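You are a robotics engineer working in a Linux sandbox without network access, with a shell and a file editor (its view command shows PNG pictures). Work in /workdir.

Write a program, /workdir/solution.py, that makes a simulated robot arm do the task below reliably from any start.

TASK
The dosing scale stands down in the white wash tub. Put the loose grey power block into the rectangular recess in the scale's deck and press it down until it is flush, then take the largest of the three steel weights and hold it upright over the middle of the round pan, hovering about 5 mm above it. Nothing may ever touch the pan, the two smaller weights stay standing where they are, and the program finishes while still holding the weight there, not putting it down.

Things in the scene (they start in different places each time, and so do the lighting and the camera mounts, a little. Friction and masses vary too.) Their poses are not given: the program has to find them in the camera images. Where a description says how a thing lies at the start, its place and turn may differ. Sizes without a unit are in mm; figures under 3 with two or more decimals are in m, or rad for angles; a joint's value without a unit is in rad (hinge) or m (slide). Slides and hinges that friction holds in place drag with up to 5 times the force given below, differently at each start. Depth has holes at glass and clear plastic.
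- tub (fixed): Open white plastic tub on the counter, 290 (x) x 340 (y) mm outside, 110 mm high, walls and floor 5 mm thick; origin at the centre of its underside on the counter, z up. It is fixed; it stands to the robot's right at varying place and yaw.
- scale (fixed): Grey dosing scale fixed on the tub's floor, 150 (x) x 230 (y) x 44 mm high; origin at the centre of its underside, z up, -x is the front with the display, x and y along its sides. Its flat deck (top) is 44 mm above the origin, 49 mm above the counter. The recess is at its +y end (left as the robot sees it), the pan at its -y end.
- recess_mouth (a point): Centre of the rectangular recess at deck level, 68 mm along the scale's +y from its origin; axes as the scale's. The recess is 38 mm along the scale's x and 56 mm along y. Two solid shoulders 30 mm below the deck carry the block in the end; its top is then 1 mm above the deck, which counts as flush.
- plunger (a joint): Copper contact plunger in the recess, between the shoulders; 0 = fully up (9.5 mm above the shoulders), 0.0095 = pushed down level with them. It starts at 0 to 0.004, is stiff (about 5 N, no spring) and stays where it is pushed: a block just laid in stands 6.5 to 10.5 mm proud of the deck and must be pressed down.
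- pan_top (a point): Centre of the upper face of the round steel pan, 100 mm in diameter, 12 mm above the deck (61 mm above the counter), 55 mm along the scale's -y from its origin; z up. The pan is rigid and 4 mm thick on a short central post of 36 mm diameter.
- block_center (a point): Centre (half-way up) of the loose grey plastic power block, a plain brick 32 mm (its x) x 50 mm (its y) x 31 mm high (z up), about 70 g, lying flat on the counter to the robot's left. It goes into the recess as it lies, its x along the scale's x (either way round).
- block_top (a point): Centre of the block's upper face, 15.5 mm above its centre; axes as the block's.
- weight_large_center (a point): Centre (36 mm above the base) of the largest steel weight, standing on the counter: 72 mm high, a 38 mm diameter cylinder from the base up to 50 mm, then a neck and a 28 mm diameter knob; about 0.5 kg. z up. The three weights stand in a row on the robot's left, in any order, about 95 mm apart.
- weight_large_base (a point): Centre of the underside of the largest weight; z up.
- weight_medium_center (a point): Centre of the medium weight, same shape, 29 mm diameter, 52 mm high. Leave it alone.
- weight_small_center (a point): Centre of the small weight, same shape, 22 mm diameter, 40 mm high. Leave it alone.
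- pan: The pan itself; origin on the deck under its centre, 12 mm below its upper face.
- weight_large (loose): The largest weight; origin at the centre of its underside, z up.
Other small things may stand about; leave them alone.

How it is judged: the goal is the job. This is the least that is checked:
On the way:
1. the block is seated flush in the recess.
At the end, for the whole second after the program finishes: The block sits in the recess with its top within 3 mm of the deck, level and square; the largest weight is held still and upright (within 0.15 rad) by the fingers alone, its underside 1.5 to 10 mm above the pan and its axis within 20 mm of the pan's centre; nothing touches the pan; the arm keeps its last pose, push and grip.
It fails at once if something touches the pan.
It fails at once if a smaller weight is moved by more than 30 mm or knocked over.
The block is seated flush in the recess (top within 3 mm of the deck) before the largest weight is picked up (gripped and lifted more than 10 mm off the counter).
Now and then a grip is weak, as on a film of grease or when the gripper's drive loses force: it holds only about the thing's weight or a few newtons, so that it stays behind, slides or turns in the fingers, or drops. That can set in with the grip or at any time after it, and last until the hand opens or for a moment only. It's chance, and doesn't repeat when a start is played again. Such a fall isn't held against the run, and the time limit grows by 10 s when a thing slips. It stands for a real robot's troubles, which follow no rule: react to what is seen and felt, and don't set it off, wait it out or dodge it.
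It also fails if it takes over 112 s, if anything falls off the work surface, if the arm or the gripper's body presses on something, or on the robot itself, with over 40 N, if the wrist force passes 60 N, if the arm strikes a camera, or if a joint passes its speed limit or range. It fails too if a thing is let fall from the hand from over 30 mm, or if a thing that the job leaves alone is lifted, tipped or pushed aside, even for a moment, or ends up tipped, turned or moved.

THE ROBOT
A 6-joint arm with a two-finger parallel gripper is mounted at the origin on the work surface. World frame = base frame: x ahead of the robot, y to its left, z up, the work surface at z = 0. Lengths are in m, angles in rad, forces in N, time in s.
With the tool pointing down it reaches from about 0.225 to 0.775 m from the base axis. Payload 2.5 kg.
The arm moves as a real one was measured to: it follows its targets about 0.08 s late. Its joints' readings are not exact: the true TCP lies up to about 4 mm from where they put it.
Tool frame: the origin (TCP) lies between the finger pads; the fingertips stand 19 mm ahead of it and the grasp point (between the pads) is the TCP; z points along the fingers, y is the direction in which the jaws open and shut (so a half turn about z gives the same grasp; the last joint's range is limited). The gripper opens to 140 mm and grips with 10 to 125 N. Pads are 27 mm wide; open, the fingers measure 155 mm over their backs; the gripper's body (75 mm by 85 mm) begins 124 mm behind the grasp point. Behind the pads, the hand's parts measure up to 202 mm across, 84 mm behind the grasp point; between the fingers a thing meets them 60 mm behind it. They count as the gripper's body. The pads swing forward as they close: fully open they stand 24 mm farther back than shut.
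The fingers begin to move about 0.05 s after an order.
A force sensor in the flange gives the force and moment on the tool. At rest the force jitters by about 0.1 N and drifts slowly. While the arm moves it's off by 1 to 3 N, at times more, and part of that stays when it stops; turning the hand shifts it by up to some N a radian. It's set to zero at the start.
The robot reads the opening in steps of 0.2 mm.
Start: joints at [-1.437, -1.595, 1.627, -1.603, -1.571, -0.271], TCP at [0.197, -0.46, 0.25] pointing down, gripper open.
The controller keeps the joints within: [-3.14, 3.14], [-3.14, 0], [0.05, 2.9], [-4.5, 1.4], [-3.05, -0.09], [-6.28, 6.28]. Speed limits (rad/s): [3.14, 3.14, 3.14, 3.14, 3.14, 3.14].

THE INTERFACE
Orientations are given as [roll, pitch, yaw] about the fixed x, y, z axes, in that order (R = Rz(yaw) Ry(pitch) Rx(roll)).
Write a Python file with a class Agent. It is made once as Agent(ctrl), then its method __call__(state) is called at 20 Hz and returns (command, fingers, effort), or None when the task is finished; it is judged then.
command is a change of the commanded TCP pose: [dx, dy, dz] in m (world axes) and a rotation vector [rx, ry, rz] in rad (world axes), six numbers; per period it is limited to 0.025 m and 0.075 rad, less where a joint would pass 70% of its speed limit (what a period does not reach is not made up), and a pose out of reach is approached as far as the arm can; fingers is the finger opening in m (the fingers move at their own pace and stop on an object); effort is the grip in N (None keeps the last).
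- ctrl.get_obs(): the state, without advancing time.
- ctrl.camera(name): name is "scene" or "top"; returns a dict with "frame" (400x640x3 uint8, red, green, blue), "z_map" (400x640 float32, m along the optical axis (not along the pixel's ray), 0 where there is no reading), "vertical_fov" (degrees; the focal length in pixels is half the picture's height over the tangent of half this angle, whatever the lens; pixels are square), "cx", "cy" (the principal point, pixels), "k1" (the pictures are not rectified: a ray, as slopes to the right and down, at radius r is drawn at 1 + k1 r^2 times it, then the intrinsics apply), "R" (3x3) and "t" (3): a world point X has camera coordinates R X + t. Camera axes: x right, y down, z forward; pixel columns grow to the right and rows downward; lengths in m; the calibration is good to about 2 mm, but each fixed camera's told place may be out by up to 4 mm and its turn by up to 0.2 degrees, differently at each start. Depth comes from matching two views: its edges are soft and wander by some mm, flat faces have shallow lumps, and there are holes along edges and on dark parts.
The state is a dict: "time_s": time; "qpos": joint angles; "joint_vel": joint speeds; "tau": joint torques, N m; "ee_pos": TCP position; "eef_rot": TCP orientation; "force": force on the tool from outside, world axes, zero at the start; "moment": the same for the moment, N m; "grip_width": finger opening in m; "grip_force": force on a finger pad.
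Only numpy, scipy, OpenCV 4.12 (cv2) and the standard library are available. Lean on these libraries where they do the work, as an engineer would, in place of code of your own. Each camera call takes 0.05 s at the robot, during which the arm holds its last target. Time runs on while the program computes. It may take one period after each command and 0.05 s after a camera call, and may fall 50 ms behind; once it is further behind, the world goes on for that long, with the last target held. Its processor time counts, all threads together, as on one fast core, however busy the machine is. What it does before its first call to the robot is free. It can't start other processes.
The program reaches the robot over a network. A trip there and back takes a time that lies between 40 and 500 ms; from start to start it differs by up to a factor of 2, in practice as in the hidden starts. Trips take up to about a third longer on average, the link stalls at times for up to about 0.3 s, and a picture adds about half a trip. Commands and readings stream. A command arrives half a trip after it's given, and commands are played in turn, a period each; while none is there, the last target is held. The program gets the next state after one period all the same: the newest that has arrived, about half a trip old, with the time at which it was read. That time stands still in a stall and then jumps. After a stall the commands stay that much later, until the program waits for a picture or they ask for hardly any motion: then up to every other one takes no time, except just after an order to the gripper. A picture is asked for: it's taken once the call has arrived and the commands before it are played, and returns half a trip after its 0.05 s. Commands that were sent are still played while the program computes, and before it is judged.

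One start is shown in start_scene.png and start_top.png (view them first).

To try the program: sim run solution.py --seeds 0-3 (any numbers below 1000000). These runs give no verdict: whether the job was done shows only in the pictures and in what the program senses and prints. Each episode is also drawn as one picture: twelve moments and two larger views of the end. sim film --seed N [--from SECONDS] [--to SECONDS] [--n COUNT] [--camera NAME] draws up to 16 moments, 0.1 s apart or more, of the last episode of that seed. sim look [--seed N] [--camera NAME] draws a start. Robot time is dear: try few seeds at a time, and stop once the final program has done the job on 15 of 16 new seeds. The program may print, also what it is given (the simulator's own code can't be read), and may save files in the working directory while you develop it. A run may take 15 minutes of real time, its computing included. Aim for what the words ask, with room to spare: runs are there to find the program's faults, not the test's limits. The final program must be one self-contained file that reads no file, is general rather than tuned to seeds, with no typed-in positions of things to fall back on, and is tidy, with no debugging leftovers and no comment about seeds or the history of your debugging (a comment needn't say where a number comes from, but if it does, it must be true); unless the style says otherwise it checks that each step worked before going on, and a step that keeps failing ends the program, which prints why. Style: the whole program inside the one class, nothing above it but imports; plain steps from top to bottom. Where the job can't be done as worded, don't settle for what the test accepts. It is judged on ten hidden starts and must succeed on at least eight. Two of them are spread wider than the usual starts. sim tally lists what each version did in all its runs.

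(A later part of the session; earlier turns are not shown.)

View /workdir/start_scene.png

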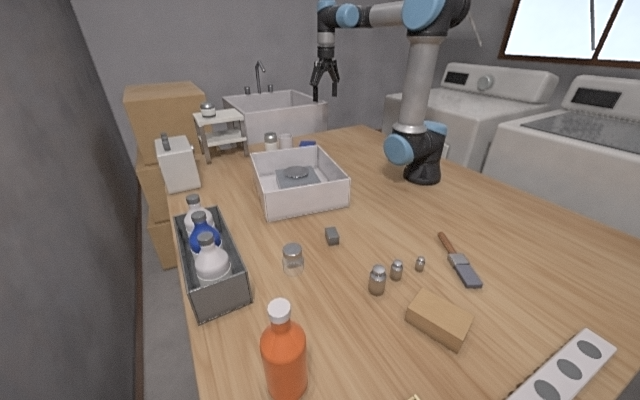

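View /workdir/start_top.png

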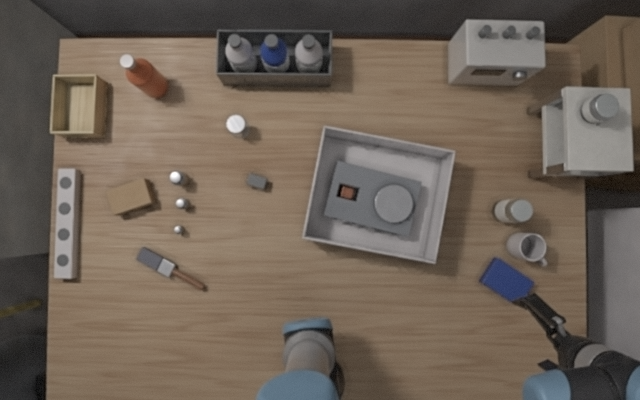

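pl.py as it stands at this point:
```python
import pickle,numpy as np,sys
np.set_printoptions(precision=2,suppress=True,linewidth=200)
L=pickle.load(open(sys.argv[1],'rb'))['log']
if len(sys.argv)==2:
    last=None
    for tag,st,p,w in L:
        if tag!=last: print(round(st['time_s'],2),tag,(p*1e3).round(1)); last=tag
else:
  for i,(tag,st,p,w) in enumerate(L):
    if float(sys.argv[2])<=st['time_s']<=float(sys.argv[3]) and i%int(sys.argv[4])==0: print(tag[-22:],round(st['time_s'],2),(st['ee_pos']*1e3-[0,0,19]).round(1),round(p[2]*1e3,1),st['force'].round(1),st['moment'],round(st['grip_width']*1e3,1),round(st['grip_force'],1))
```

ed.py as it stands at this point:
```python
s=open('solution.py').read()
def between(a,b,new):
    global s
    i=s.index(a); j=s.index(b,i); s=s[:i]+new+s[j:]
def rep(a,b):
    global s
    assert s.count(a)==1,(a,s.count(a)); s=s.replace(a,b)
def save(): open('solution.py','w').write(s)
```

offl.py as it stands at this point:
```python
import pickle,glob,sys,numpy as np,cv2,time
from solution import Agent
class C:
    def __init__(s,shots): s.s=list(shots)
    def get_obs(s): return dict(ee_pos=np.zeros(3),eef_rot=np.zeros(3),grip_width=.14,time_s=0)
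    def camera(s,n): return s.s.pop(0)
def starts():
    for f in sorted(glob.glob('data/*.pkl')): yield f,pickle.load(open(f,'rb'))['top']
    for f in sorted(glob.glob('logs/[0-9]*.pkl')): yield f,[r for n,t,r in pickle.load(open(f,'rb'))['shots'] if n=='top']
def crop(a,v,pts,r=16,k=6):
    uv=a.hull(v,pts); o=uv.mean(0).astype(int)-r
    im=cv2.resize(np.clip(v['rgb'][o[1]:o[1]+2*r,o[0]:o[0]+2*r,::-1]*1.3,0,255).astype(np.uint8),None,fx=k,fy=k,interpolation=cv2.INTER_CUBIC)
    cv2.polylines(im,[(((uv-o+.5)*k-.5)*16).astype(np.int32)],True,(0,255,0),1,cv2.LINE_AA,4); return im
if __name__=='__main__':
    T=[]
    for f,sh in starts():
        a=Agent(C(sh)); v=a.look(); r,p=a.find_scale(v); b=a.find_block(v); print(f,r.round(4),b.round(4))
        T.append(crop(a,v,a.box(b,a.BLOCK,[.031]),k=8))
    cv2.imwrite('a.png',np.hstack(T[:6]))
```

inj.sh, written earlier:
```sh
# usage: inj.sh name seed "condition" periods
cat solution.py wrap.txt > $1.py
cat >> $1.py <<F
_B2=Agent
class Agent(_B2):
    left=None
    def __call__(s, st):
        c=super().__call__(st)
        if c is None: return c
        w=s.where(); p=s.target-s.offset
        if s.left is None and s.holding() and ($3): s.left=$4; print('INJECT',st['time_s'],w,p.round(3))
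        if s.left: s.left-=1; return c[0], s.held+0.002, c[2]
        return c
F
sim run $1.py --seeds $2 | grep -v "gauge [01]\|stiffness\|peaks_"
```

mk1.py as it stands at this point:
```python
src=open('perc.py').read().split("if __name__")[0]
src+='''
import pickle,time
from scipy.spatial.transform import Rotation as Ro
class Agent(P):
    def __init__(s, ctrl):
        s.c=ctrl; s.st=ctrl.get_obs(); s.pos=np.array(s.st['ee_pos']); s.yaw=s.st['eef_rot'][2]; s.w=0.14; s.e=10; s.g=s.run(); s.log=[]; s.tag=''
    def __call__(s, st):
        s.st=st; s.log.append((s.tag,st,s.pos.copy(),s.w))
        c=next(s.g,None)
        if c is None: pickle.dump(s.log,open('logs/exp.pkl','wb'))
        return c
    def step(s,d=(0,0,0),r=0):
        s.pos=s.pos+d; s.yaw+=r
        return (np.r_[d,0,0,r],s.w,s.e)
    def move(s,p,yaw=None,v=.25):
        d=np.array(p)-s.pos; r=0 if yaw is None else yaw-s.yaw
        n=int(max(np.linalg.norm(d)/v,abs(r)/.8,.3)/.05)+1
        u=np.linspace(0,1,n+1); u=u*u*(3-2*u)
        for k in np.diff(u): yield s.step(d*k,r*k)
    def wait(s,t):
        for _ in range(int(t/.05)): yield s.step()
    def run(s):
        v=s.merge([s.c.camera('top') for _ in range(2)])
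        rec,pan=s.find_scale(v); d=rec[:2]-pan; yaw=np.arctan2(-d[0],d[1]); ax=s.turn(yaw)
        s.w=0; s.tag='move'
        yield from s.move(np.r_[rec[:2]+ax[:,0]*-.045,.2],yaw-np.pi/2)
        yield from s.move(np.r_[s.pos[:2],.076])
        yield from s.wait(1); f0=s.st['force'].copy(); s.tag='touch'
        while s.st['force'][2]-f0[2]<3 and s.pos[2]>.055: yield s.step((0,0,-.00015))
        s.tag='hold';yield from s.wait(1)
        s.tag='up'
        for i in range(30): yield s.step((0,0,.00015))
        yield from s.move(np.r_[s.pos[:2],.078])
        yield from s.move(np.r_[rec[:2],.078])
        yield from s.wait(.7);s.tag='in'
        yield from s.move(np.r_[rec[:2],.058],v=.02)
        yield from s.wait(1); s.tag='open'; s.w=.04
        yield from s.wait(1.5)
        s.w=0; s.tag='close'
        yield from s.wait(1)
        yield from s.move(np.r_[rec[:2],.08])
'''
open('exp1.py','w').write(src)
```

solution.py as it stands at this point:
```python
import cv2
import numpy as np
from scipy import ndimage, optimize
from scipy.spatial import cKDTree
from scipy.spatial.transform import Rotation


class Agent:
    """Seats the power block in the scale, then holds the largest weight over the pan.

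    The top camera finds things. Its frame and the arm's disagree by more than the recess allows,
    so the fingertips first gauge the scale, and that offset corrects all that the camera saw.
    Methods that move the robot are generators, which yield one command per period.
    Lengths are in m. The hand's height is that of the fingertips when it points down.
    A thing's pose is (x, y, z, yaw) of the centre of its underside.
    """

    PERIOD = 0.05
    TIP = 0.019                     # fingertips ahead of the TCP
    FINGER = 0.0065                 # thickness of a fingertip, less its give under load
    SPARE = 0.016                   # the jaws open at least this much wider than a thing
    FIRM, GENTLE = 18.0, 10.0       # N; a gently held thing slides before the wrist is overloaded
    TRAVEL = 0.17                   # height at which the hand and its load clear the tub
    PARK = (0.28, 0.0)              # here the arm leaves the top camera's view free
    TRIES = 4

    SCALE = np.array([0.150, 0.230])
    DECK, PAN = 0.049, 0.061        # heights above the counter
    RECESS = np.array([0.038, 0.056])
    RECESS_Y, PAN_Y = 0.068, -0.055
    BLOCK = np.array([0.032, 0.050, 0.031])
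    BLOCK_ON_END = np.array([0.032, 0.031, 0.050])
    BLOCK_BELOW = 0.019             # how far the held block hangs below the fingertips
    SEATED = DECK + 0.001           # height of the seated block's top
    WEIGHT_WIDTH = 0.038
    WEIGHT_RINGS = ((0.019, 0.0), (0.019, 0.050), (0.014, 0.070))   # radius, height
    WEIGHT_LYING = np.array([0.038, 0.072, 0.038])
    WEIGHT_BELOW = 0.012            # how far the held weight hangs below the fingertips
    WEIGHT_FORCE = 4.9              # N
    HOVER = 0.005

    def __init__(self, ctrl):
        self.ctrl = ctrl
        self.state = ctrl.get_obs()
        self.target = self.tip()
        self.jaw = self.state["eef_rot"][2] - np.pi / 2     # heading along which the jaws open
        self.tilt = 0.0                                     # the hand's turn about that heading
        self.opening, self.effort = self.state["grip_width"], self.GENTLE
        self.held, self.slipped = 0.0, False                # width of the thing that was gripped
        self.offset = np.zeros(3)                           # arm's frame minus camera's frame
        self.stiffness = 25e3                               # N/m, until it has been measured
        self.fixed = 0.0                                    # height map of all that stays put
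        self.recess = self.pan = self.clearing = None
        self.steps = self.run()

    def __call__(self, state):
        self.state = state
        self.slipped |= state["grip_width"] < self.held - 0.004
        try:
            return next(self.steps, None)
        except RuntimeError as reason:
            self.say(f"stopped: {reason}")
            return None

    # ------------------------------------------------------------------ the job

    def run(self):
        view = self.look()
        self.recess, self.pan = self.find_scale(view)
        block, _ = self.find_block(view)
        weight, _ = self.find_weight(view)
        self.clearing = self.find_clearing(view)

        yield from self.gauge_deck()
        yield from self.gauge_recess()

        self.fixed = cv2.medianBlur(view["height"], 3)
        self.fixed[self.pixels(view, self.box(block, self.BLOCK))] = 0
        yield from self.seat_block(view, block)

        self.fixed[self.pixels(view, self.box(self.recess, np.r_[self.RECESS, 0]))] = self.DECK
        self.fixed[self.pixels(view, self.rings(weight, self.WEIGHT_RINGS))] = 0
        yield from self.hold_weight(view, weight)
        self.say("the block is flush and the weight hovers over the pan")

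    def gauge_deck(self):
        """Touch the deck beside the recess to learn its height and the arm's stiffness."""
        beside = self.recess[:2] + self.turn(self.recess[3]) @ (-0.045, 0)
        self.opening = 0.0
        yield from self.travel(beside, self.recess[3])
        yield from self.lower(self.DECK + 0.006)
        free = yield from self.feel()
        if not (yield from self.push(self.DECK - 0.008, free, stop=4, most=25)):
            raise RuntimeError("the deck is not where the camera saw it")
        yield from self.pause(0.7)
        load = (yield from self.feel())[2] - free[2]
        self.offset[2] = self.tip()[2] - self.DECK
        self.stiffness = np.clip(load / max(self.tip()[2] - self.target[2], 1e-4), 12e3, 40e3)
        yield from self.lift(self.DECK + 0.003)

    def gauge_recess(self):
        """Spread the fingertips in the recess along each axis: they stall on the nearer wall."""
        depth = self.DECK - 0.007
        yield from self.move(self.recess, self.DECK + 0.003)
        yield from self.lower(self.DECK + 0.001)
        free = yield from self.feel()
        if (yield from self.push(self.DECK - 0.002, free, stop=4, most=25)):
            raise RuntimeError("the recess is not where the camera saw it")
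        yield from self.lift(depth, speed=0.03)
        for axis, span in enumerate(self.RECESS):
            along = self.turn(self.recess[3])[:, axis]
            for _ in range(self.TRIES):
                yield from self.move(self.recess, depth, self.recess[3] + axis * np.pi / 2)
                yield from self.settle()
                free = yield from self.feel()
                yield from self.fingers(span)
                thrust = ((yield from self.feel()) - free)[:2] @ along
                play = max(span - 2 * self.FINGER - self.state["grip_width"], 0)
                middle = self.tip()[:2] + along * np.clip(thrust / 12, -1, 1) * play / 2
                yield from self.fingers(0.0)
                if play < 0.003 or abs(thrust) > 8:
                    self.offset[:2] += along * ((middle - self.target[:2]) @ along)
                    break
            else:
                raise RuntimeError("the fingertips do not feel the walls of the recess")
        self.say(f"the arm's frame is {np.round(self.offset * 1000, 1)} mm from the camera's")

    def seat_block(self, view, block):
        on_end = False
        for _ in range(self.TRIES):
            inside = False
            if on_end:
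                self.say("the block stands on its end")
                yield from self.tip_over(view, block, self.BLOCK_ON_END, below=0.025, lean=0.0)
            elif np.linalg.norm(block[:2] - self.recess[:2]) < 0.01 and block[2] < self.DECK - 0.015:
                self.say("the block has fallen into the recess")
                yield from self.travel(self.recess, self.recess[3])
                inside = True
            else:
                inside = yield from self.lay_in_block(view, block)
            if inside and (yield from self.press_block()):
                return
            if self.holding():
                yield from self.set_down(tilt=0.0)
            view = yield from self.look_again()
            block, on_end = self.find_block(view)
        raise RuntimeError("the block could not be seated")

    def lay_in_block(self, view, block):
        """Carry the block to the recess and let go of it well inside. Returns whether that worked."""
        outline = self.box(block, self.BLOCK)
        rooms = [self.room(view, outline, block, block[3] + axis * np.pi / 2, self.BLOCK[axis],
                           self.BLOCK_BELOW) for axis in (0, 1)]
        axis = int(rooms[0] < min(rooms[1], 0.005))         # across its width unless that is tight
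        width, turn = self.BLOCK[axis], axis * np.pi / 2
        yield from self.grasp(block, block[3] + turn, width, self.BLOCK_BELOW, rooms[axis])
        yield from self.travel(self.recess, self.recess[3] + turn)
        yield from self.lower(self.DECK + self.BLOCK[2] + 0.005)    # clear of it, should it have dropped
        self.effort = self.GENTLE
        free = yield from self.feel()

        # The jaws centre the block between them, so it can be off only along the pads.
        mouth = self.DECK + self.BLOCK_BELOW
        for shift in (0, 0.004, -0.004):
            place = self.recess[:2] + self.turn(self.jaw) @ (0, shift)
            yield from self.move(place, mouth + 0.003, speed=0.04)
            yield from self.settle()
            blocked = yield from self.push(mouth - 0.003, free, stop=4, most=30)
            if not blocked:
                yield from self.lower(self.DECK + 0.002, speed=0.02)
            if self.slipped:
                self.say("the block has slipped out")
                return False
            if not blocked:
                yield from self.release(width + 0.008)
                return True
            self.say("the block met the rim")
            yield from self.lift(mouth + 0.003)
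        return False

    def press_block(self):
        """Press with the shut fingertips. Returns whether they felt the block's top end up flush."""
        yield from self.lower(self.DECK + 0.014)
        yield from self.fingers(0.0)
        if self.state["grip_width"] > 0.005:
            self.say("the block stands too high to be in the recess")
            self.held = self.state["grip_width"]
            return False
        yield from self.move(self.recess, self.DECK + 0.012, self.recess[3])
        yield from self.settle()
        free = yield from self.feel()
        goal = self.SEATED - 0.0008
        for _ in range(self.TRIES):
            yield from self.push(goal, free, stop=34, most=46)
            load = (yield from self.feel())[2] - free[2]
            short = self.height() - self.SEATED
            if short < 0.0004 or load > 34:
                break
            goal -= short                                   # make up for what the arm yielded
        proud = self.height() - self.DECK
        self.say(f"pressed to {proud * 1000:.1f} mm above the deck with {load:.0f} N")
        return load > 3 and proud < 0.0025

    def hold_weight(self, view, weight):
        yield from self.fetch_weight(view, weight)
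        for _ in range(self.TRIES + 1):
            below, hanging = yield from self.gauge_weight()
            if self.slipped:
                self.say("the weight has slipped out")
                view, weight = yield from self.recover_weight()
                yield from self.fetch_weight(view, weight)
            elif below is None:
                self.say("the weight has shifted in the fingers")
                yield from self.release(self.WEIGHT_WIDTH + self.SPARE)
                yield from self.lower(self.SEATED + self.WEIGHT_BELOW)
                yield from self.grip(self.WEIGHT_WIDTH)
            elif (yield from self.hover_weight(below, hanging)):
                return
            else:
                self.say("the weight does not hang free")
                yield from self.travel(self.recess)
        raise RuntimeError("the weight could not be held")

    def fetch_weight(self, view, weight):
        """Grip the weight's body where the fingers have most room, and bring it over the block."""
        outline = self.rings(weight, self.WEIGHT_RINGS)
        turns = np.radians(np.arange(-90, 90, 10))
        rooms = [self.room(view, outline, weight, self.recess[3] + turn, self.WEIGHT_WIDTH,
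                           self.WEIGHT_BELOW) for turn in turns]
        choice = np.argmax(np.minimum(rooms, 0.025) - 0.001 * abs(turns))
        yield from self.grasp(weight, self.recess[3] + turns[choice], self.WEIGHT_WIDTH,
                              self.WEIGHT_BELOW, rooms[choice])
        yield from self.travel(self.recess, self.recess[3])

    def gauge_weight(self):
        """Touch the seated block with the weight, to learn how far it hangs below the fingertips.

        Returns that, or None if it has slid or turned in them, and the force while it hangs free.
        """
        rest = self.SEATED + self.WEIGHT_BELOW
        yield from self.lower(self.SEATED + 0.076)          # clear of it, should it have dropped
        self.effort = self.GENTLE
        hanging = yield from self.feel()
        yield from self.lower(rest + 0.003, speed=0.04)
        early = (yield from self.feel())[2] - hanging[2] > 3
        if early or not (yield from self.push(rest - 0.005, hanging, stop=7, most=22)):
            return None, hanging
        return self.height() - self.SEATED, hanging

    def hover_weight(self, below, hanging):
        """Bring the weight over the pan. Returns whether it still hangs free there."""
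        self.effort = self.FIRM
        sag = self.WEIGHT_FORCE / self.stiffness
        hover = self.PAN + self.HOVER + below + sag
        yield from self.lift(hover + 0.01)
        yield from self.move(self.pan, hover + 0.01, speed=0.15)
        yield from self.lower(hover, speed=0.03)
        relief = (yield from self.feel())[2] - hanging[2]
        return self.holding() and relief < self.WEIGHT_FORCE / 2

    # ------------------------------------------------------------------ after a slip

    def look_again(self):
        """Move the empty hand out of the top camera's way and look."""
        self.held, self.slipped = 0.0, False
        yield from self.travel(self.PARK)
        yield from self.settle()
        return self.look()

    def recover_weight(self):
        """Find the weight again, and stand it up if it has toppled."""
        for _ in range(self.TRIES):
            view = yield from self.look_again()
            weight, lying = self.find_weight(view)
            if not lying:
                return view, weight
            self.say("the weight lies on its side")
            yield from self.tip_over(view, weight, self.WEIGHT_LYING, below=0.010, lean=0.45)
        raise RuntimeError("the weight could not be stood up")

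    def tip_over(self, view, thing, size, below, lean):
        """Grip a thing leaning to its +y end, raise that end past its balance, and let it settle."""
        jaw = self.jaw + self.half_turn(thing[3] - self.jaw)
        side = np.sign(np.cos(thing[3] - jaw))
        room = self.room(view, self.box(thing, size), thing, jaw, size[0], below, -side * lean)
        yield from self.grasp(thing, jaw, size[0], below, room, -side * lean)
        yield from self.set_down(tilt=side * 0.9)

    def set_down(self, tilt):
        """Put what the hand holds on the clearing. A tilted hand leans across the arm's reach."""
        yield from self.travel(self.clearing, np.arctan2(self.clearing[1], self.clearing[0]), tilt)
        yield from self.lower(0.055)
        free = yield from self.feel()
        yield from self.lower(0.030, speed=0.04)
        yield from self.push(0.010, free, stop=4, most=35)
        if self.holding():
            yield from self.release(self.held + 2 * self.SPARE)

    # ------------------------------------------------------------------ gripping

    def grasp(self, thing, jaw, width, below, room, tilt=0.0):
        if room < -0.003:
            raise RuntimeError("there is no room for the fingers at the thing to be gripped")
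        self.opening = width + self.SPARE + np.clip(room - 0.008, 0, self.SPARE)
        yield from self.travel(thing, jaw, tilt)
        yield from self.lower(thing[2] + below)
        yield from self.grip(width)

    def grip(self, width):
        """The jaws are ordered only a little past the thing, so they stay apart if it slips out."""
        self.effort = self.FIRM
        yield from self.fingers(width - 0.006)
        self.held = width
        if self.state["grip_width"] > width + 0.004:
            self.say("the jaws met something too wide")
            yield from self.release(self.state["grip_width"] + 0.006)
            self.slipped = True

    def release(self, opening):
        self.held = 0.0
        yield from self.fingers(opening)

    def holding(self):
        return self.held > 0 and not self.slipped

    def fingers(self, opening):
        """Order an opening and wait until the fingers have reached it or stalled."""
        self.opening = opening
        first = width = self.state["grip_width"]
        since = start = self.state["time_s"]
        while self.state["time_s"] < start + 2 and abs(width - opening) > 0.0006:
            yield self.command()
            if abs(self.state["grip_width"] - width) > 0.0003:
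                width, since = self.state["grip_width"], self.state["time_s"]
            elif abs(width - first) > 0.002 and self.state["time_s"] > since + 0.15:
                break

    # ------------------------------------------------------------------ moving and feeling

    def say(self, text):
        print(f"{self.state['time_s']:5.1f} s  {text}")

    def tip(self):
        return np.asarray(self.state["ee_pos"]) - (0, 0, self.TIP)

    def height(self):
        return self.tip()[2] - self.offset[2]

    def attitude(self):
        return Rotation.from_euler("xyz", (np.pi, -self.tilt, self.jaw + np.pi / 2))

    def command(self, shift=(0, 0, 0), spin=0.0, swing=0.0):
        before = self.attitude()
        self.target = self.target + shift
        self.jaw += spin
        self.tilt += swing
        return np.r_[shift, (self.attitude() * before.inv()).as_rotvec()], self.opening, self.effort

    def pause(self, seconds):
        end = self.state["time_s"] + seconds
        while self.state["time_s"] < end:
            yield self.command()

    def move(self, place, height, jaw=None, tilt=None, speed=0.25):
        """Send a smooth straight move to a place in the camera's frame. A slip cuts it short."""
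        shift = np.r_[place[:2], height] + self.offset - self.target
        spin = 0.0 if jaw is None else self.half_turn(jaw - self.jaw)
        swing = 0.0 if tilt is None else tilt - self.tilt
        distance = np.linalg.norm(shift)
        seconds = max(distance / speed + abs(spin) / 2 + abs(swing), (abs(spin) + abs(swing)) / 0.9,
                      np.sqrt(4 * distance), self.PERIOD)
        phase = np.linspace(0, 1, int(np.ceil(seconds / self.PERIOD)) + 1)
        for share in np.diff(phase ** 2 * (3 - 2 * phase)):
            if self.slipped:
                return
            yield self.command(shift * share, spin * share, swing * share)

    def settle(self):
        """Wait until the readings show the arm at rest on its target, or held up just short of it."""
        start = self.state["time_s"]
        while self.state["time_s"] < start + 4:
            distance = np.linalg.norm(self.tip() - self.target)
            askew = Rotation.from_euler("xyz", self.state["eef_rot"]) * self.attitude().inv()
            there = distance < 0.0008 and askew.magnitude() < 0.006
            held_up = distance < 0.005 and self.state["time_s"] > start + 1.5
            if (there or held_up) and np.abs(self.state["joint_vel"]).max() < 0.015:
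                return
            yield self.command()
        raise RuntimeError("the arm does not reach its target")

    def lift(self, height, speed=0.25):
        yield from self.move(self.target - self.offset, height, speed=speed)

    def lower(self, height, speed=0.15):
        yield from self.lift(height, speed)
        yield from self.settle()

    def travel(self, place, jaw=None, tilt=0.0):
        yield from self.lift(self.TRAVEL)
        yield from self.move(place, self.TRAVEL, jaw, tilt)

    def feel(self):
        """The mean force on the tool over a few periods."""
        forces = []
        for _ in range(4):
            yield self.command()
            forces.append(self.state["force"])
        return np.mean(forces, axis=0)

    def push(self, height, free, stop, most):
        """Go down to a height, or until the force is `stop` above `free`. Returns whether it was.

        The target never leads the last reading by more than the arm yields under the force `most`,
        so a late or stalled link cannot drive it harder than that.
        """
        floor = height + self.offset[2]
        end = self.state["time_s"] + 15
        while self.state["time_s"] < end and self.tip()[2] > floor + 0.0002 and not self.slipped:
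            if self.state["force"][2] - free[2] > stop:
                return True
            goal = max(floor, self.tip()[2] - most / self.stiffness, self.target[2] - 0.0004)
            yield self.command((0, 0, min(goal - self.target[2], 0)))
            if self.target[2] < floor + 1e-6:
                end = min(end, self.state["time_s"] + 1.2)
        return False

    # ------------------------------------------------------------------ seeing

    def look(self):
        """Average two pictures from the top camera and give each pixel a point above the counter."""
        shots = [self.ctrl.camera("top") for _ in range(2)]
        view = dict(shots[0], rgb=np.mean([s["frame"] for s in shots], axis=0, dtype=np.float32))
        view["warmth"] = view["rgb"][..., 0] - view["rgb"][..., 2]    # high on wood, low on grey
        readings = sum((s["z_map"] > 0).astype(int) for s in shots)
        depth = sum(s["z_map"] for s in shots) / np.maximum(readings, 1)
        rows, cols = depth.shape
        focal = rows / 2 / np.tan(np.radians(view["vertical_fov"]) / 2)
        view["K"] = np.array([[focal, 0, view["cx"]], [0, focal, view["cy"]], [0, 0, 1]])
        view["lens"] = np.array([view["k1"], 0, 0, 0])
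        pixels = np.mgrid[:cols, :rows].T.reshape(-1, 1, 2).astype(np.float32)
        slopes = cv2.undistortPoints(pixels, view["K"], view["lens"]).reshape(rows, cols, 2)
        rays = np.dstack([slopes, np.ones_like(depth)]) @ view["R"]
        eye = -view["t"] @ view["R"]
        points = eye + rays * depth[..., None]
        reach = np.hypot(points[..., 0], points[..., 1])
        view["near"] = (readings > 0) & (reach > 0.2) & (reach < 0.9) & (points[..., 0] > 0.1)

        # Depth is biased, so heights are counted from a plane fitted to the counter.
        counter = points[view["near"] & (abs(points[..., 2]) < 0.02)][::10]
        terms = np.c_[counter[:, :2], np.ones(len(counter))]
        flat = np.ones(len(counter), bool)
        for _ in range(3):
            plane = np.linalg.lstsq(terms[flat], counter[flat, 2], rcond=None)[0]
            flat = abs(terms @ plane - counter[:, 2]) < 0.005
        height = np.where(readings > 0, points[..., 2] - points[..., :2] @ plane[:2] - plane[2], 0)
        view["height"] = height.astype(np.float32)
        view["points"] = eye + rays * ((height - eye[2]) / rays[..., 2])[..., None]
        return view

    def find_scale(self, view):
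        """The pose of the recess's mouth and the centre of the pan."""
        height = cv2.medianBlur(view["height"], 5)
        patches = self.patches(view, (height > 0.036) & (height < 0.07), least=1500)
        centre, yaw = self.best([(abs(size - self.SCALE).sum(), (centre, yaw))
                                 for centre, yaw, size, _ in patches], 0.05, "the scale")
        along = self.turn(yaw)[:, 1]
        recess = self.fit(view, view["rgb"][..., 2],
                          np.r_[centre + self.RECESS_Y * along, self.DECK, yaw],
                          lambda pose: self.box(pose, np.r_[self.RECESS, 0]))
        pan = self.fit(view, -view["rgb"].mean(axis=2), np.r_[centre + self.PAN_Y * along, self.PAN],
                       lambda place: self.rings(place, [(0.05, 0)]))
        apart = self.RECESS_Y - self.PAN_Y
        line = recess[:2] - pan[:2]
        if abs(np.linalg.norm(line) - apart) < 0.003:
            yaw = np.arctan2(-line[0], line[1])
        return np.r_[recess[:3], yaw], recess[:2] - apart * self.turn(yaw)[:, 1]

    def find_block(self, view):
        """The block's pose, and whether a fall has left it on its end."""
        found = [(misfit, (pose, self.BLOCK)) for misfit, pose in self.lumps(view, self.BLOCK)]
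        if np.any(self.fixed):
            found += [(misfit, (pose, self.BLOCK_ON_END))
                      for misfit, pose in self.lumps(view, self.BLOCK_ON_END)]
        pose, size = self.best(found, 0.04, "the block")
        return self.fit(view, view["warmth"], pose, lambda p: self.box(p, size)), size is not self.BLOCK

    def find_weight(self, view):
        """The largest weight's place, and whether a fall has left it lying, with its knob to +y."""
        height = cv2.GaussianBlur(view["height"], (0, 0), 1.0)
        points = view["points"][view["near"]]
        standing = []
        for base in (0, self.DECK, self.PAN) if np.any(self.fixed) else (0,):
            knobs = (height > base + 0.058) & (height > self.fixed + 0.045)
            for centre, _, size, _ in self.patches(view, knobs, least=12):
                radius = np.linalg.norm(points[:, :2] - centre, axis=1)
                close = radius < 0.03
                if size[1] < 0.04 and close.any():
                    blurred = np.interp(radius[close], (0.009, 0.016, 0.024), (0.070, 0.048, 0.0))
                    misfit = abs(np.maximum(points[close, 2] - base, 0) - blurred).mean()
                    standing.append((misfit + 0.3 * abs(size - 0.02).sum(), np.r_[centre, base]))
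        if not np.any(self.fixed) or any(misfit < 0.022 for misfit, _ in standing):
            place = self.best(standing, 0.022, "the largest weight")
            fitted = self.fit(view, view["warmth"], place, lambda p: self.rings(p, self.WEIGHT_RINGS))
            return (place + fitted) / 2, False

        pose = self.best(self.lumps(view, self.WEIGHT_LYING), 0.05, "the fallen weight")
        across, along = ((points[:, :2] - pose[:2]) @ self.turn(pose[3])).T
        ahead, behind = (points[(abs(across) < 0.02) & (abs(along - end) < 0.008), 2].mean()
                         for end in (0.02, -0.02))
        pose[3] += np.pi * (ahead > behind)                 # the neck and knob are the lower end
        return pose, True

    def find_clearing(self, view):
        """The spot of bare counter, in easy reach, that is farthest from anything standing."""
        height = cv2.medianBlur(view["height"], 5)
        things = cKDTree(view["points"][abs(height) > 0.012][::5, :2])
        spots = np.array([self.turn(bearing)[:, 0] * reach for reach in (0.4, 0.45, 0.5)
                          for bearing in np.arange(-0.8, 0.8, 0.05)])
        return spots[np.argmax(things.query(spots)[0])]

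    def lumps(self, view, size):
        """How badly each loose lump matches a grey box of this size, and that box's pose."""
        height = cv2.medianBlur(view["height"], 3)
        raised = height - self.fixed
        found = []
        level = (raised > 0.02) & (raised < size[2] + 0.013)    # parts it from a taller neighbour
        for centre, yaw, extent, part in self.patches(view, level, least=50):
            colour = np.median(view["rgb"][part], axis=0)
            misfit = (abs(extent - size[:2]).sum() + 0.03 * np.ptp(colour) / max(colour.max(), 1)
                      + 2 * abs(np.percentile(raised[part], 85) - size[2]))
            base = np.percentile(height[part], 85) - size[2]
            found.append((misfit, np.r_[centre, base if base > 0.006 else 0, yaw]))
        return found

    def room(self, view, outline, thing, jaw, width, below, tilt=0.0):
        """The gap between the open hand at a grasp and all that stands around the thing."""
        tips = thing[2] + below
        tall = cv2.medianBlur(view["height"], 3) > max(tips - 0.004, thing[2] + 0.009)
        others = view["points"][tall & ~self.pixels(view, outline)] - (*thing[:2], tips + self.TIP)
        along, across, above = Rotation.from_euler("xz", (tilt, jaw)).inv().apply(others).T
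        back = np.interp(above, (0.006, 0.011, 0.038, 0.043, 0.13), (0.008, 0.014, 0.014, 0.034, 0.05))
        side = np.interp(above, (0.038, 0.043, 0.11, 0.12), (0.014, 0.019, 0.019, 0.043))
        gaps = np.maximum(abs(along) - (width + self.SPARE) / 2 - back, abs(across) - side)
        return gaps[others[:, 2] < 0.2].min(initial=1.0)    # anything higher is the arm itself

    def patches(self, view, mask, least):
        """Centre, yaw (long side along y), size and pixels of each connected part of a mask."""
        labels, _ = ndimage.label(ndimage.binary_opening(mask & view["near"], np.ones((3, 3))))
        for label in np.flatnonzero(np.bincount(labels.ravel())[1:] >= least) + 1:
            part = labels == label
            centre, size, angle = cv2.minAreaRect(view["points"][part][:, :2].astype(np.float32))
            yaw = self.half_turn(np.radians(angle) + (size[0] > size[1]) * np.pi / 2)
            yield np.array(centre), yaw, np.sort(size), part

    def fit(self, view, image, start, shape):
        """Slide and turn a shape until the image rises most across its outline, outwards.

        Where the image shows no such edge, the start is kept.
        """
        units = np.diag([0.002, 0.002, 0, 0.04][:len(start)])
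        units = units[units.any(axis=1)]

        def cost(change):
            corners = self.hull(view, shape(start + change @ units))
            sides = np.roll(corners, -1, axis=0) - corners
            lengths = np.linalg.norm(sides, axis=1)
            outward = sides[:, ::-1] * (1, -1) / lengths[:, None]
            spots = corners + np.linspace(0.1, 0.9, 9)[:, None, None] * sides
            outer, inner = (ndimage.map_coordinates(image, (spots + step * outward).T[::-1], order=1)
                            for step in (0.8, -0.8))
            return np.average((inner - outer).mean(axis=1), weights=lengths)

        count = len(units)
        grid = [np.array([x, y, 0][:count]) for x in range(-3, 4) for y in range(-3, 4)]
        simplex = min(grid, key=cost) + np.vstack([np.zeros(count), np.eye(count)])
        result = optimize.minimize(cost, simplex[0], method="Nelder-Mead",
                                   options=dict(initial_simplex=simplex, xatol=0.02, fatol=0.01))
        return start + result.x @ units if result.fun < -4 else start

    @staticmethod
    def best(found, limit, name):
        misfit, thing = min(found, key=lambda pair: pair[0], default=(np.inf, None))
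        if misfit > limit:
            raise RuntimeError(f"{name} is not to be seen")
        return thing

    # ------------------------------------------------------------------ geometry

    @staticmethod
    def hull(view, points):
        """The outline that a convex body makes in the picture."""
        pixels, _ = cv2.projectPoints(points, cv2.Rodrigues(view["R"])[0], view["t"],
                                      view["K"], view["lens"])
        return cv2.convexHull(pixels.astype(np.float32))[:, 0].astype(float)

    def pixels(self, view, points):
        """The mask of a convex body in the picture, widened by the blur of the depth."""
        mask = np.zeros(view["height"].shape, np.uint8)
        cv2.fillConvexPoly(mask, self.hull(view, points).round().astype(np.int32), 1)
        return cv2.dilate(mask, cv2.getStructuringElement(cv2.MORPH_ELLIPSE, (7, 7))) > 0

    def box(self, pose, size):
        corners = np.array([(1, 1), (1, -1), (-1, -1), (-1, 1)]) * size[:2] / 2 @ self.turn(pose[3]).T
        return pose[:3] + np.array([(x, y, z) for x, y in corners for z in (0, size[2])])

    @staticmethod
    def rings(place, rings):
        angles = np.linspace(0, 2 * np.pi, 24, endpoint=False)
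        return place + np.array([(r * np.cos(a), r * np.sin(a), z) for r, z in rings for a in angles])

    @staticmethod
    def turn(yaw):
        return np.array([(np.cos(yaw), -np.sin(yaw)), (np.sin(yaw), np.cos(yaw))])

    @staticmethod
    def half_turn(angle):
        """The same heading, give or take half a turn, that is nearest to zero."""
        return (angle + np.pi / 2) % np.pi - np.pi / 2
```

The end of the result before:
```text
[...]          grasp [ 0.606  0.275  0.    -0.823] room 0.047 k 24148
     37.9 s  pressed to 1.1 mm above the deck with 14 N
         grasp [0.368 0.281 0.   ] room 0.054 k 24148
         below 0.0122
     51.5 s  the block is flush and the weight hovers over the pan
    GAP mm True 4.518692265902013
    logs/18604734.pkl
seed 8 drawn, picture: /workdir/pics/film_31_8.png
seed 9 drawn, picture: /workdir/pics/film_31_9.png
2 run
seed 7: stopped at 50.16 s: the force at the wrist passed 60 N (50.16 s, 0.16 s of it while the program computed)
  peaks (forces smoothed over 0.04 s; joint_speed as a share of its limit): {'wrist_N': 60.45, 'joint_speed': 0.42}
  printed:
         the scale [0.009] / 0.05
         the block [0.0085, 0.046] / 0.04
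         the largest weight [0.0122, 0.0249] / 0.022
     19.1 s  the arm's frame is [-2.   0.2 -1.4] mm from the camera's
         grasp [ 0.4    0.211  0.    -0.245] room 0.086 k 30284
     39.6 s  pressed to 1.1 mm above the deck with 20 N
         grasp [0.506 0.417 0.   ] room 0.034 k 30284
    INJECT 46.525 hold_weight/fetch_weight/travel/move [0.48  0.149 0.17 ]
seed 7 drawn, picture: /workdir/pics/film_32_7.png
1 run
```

```bash
cd /workdir; python3 - <<'E'
s=open('wrap.txt').read()
s=s.replace("        if c is None:\n","        if np.linalg.norm(st['force'])>30 and len(s.log)%2: print('     F',round(st['time_s'],2),s.where()[-30:],round(s.height()*1e3,1),st['force'].round(0),st['grip_width'],round(st['grip_force'],1))\n        if c is None:\n")
open('wrap.txt','w').write(s)
E
sim film --seed 7 --from 46.4 --to 50.1 --n 6
bash inj.sh iD 7 "'fetch_weight/travel/move' in w and p[1]<0.15" 1; python3 pl.py logs/18603896.pkl 45.5 50 4
```

```text
picture: /workdir/pics/part_3_7.png
seed 7: stopped at 50.11 s: the force at the wrist passed 60 N (50.11 s, 0.17 s of it while the program computed)
  peaks (forces smoothed over 0.04 s; joint_speed as a share of its limit): {'wrist_N': 60.68, 'joint_speed': 0.42}
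  printed:
         the scale [0.009] / 0.05
         the block [0.0085, 0.046] / 0.04
         the largest weight [0.0122, 0.0249] / 0.022
     19.0 s  the arm's frame is [-2.   0.2 -1.4] mm from the camera's
         grasp [ 0.4    0.211  0.    -0.245] room 0.086 k 30611
     39.6 s  pressed to 1.1 mm above the deck with 21 N
         grasp [0.506 0.417 0.   ] room 0.034 k 30611
    INJECT 46.5333 hold_weight/fetch_weight/travel/move [0.48  0.149 0.17 ]
seed 7 drawn, picture: /workdir/pics/film_33_7.png
1 run
ge_weight/lower/settle 45.63 [503.3 -29.6 124.7] 124.8 [-1.5  2.4 -5. ] [-0.02  0.01  0.04] 37.3 18.1
ight/gauge_weight/feel 45.85 [503.5 -29.7 124.4] 124.8 [-1.6  1.6 -4.3] [-0.02 -0.    0.04] 37.3 18.1
weight/lower/lift/move 46.02 [503.5 -29.7 124.4] 123.2 [-1.5  1.6 -4.3] [-0.01 -0.01  0.04] 37.3 18.1
weight/lower/lift/move 46.23 [503.5 -29.7 124.4] 116.8 [-1.3  1.8 -4.6] [-0.01 -0.    0.04] 37.3 18.1
weight/lower/lift/move 46.44 [503.6 -29.7 123.2] 107.2 [-1.2  1.3 -4.2] [-0.01  0.01  0.04] 37.3 18.1
weight/lower/lift/move 46.63 [503.5 -29.7 117.9] 95.7 [-0.9  2.5 -3.9] [0.   0.   0.02] 37.3 18.1
weight/lower/lift/move 46.85 [503.5 -29.7 107.8] 84.1 [-2.1  1.7 -4.5] [-0.01 -0.    0.03] 37.3 18.1
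weight/lower/lift/move 47.05 [503.5 -29.7  96.5] 73.9 [-1.1  1.2 -4.1] [-0.01 -0.    0.03] 37.3 18.1
weight/lower/lift/move 47.11 [503.5 -29.7  93.1] 66.6 [-1.2  2.1 -3.9] [-0.02 -0.    0.04] 37.3 18.1
weight/lower/lift/move 47.45 [503.4 -29.6  78.3] 63.8 [-1.5  1.6 -4.7] [-0.01  0.    0.04] 37.3 18.1
ge_weight/lower/settle 47.64 [503.5 -29.6  72.2] 63.8 [-0.9  1.9 -4.8] [-0.01 -0.01  0.04] 37.3 18.2
ge_weight/lower/settle 47.84 [503.4 -29.6  65.5] 63.8 [-0.7  1.8 -4.8] [-0.02  0.    0.03] 37.3 18.2
ight/gauge_weight/feel 48.02 [503.4 -29.6  63.4] 63.8 [-1.2  1.9 -4.1] [-0.    0.    0.04] 37.3 18.2
ight/gauge_weight/push 48.24 [503.5 -29.6  63.4] 63.4 [-1.3  2.2 -4.3] [-0.01 -0.    0.04] 37.3 18.2
ight/gauge_weight/push 48.45 [503.5 -29.7  63.4] 62.6 [-1.2  1.9 -4.1] [ 0.   -0.    0.03] 37.3 18.2
ight/gauge_weight/push 48.62 [503.5 -29.7  63. ] 62.2 [-1.4  2.1 -4.1] [-0.   -0.    0.04] 37.3 18.2
ight/gauge_weight/push 48.84 [503.5 -29.6  62.2] 61.3 [-1.6  1.7 -4. ] [-0.   -0.01  0.04] 37.3 18.2
ight/gauge_weight/push 49.05 [503.5 -29.7  61.7] 60.8 [-1.4  1.7 -4.1] [-0.01 -0.01  0.03] 37.3 18.2
ight/gauge_weight/push 49.23 [503.5 -29.6  61. ] 60.1 [-1.5  1.7 -4.3] [-0.   -0.01  0.03] 37.3 18.2
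hover_weight/lift/move 49.42 [503.6 -29.7  60.7] 61.4 [-3.6  2.9  4.4] [0.18 0.82 0.04] 37.3 18.8
hover_weight/lift/move 49.62 [503.9 -29.8  60.6] 81.5 [-4.7  3.2  9.7] [0.3  1.26 0.03] 37.3 19.2
ight/hover_weight/move 49.85 [503.3 -29.6  62.2] 86.9 [-1.6  1.9 -6.4] [0.01 0.06 0.03] 37.3 18.1
```

```bash
cd /workdir; python3 - <<'E'
from ed import *
import ed,re
rep("FIRM, GENTLE = 18.0, 10.0       # N; a gently held thing slides before the wrist is overloaded","EFFORT = 10.0                   # N; a thing held so slides before it can overload the wrist")
rep('''self.opening, self.effort = self.state["grip_width"], self.GENTLE''','''self.opening = self.state["grip_width"]''')
ed.s=re.sub(r" +self.effort = self\.(GENTLE|FIRM)\n","",ed.s)
rep("self.opening, self.effort","self.opening, self.EFFORT")
between("        level = (raised","        return found",'''        # Cutting off all that is higher parts a lump from a taller neighbour, but is less sure.
        for ceiling, doubt in ((np.inf, 0), (size[2] + 0.013, 0.015)):
            for centre, yaw, extent, part in self.patches(view, (raised > 0.02) & (raised < ceiling), 50):
                colour = np.median(view["rgb"][part], axis=0)
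                misfit = (abs(extent - size[:2]).sum() + 0.03 * np.ptp(colour) / max(colour.max(), 1)
                          + 2 * abs(np.percentile(raised[part], 85) - size[2]))
                base = np.percentile(height[part], 85) - size[2]
                found.append((misfit + doubt, np.r_[centre, base if base > 0.006 else 0, yaw]))
''')
save()
E
grep -n effort solution.py
cat > gap.txt <<'E'
_B3=Agent
class Agent(_B3):
    def run(s):
        yield from super().run()
        yield from s.pause(1.5)
        h=s.height(); free=yield from s.feel()
        t=yield from s.push(h-0.012,free,stop=5,most=15)
        print('GAP mm',t,(h-s.height())*1000)
E
cat solution.py wrap.txt gap.txt > iM.py
sim run iM.py --seeds 10 > M.txt &
bash inj.sh iB 3 "'fetch_weight/travel/move' in w and p[1]<0.2" 4 > B.txt &
bash inj.sh iD 7 "'fetch_weight/travel/move' in w and p[1]<0.15" 1 > D.txt; wait; cat M.txt B.txt D.txt
```

```text
seed 10: ran (65.81 s, 0.23 s of it while the program computed)
  peaks (forces smoothed over 0.04 s; joint_speed as a share of its limit): {'wrist_N': 23.17, 'joint_speed': 0.49}
  printed:
         the scale [0.0077] / 0.05
         the block [0.0076, 0.0226] / 0.04
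         the largest weight [0.0107, 0.0283] / 0.022
     20.9 s  the arm's frame is [-2.3 -1.3 -1.1] mm from the camera's
         grasp [0.566 0.208 0.    0.164] room 0.072 k 23023
     42.8 s  pressed to 1.1 mm above the deck with 15 N
         grasp [0.579 0.363 0.   ] room 0.026 k 23023
         below 0.0115
     58.5 s  the block is flush and the weight hovers over the pan
    GAP mm True 4.643603032525215
    logs/18832430.pkl
seed 10 drawn, picture: /workdir/pics/film_34_10.png
1 run
seed 3: ran (74.69 s, 0.43 s of it while the program computed)
  peaks (forces smoothed over 0.04 s; joint_speed as a share of its limit): {'wrist_N': 24.0, 'joint_speed': 0.5}
  printed:
         the scale [0.0083] / 0.05
         the block [0.0047, 0.0197] / 0.04
         the largest weight [0.0118, 0.0305] / 0.022
         F 12.28 gauge_recess/fingers 41.9 [-25.   3.  17.] 0.01932 11.3
     17.3 s  the arm's frame is [-3.5  1.4 -0.9] mm from the camera's
         grasp [ 0.539  0.108  0.    -0.015] room 0.102 k 18743
     34.7 s  pressed to 1.1 mm above the deck with 11 N
         grasp [0.388 0.343 0.   ] room 0.044 k 18743
    INJECT 41.4833 hold_weight/fetch_weight/travel/move [0.44  0.189 0.17 ]
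         below None
     43.0 s  the weight has slipped out
         the fallen weight [0.0141, 0.0291] / 0.05
     44.4 s  the weight lies on its side
         grasp [0.479 0.093 0.    3.612] room 0.060 k 18743
         the largest weight [0.0074] / 0.022
         grasp [0.369 0.154 0.   ] room 0.077 k 18743
         below 0.0124
     72.4 s  the block is flush and the weight hovers over the pan
    logs/18843724.pkl
seed 3 drawn, picture: /workdir/pics/film_35_3.png
1 run
seed 7: stopped at 49.83 s: the force at the wrist passed 60 N (49.83 s, 0.18 s of it while the program computed)
  peaks (forces smoothed over 0.04 s; joint_speed as a share of its limit): {'wrist_N': 60.43, 'joint_speed': 0.42}
  printed:
         the scale [0.009] / 0.05
         the block [0.0085, 0.0235] / 0.04
         the largest weight [0.0122, 0.0249] / 0.022
     19.1 s  the arm's frame is [-2.   0.2 -1.4] mm from the camera's
         grasp [ 0.4    0.211  0.    -0.245] room 0.086 k 30273
     39.6 s  pressed to 1.1 mm above the deck with 17 N
         grasp [0.506 0.417 0.   ] room 0.034 k 30273
    INJECT 46.2083 hold_weight/fetch_weight/travel/move [0.48  0.149 0.17 ]
         F 49.48 t/gauge_weight/lower/lift/move 93.7 [-6.  1. 32.] 0.036340000000000004 16.0
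         F 49.56 t/gauge_weight/lower/lift/move 90.8 [-9.  1. 40.] 0.036340000000000004 19.6
seed 7 drawn, picture: /workdir/pics/film_36_7.png
1 run
```

```bash
cd /workdir; mkdir -p hang; cat solution.py wrap.txt > iS.py; cat >> iS.py <<'E'
_B2=Agent
class Agent(_B2):
    def run(s):
        view=s.look(); s.recess,s.pan=s.find_scale(view); w,_=s.find_weight(view)
        s.offset[2]=-0.001
        yield from s.fetch_weight(view,w)
        yield from s.lower(s.SEATED+0.076)
        out=[]
        for k in range(2):
            out.append(([s.ctrl.camera('scene') for _ in range(2)], s.tip()))
            if k==0:
                s.opening=0.040; yield s.command(); s.opening=0.032; yield from s.pause(1.0)
        _pk.dump(out,open('hang/%d.pkl'%int(_t.time()*1000),'wb'))
E
sim run iS.py --seeds 1-4 | grep seed
cat > o4.py <<'E'
from offl import *
T=[]
for f in sorted(glob.glob('hang/*')):
  col=[]
  for sh,tip in pickle.load(open(f,'rb')):
    a=Agent(C(sh)); v=a.look(); P=v['points'][v['near']]-tip
    eye=-v['t']@v['R']; u=(eye-tip)[:2]; u/=np.linalg.norm(u)
    m=(np.hypot(P[:,0],P[:,1])<.03)&(P[:,2]>-.068)&(P[:,2]<0)
    print(tip.round(3),m.sum(),(np.sort(P[m,2])[[0,2,5]]*1e3).round(), (np.sort(P[m&(P[:,:2]@u>0),2])[:6:2]*1e3).round())
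    uv=a.hull(v,a.rings(tip-[0,0,.012],a.WEIGHT_RINGS)); o=uv.mean(0).astype(int)-[20,20]
    rel=(v['points']-tip)[...,:2]@u
    for im in (np.clip(v['rgb'][...,::-1]*1.4,0,255).astype(np.uint8), cv2.applyColorMap(np.clip(rel*1500+180,0,255).astype(np.uint8),cv2.COLORMAP_TURBO)*v['near'][...,None].astype(np.uint8)):
        im=cv2.resize(im[o[1]:o[1]+52,o[0]:o[0]+40],None,fx=5,fy=5,interpolation=cv2.INTER_NEAREST)
        cv2.polylines(im,[((uv-o+.5)*5).astype(np.int32)],True,(0,255,0),1); col.append(im)
  T.append(np.hstack(col))
cv2.imwrite('a.png',np.vstack([np.hstack(T[:2]),np.hstack(T[2:4])]))
E
python3 o4.py
```

View /workdir/a.png

```text
seed 1: ran (16.87 s, 0.25 s of it while the program computed)
seed 2: ran (16.52 s, 0.15 s of it while the program computed)
seed 3: ran (16.05 s, 0.26 s of it while the program computed)
seed 4: ran (19.06 s, 0.27 s of it while the program computed)
seed 1 drawn, picture: /workdir/pics/film_40_1.png
seed 2 drawn, picture: /workdir/pics/film_40_2.png
seed 3 drawn, picture: /workdir/pics/film_40_3.png
seed 4 drawn, picture: /workdir/pics/film_40_4.png
[ 0.566 -0.189  0.124] 31 [-67. -61. -21.] [-67. -61. -19.]
[ 0.566 -0.189  0.125] 92 [-67. -65. -61.] [-67. -65. -61.]
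[0.544 0.044 0.124] 36 [-31. -29. -23.] [-17. -13. -12.]
[0.544 0.044 0.125] 126 [-65. -64. -58.] [-43. -40. -38.]
[ 0.617 -0.129  0.124] 46 [-68. -67. -60.] [-65. -60. -58.]
[ 0.617 -0.129  0.124] 96 [-67. -65. -64.] [-64. -63. -61.]
[ 0.668 -0.207  0.124] 47 [-67. -64. -58.] [-60. -58. -57.]
[ 0.668 -0.207  0.124] 100 [-66. -65. -62.] [-62. -58. -57.]
```

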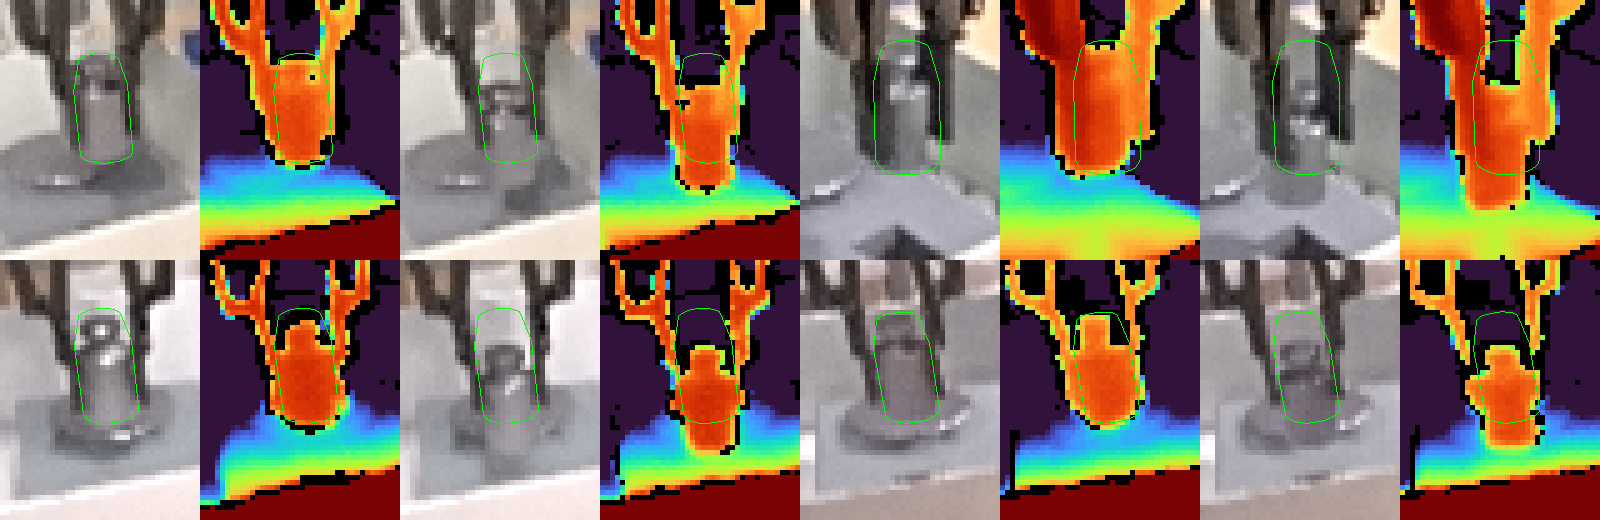

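```bash
cd /workdir; cat > o5.py <<'E'
from offl import *
for f in sorted(glob.glob('hang/*')):
  for sh,tip in pickle.load(open(f,'rb')):
   r=[]
   for pair in (sh,[sh[0]]*2,[sh[1]]*2):
    a=Agent(C(pair)); v=a.look(); P=v['points']-tip
    m=(np.hypot(P[...,0],P[...,1])<.032)&(P[...,2]>-.064)&(P[...,2]<.03)
    parts=[p for *_,p in a.patches(v,m,30)]
    r.append((len(parts),[int(p.sum()) for p in parts],[(np.percentile(P[p][:,2],[0,2])*1e3).round(1).tolist() for p in parts]))
   print(r)
E
python3 o5.py
```

```text
[(1, [120], [[-25.7, -19.3]]), (1, [118], [[-26.1, -19.4]]), (1, [89], [[-15.7, -13.7]])]
[(1, [181], [[-38.5, -36.0]]), (1, [159], [[-39.4, -28.9]]), (1, [179], [[-38.0, -33.7]])]
[(1, [127], [[-31.3, -27.0]]), (1, [106], [[-27.2, -17.2]]), (1, [114], [[-31.3, -28.5]])]
[(1, [227], [[-58.0, -47.6]]), (1, [213], [[-58.1, -43.3]]), (1, [222], [[-56.4, -50.5]])]
[(1, [134], [[-30.3, -19.1]]), (1, [123], [[-25.1, -15.3]]), (1, [133], [[-35.8, -21.5]])]
[(1, [181], [[-50.7, -48.6]]), (1, [171], [[-49.5, -47.1]]), (1, [129], [[-51.8, -48.5]])]
[(1, [150], [[-37.1, -27.8]]), (1, [148], [[-37.1, -30.0]]), (1, [129], [[-17.7, -12.4]])]
[(1, [187], [[-50.9, -46.4]]), (1, [183], [[-51.0, -48.1]]), (1, [175], [[-46.4, -39.3]])]
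```

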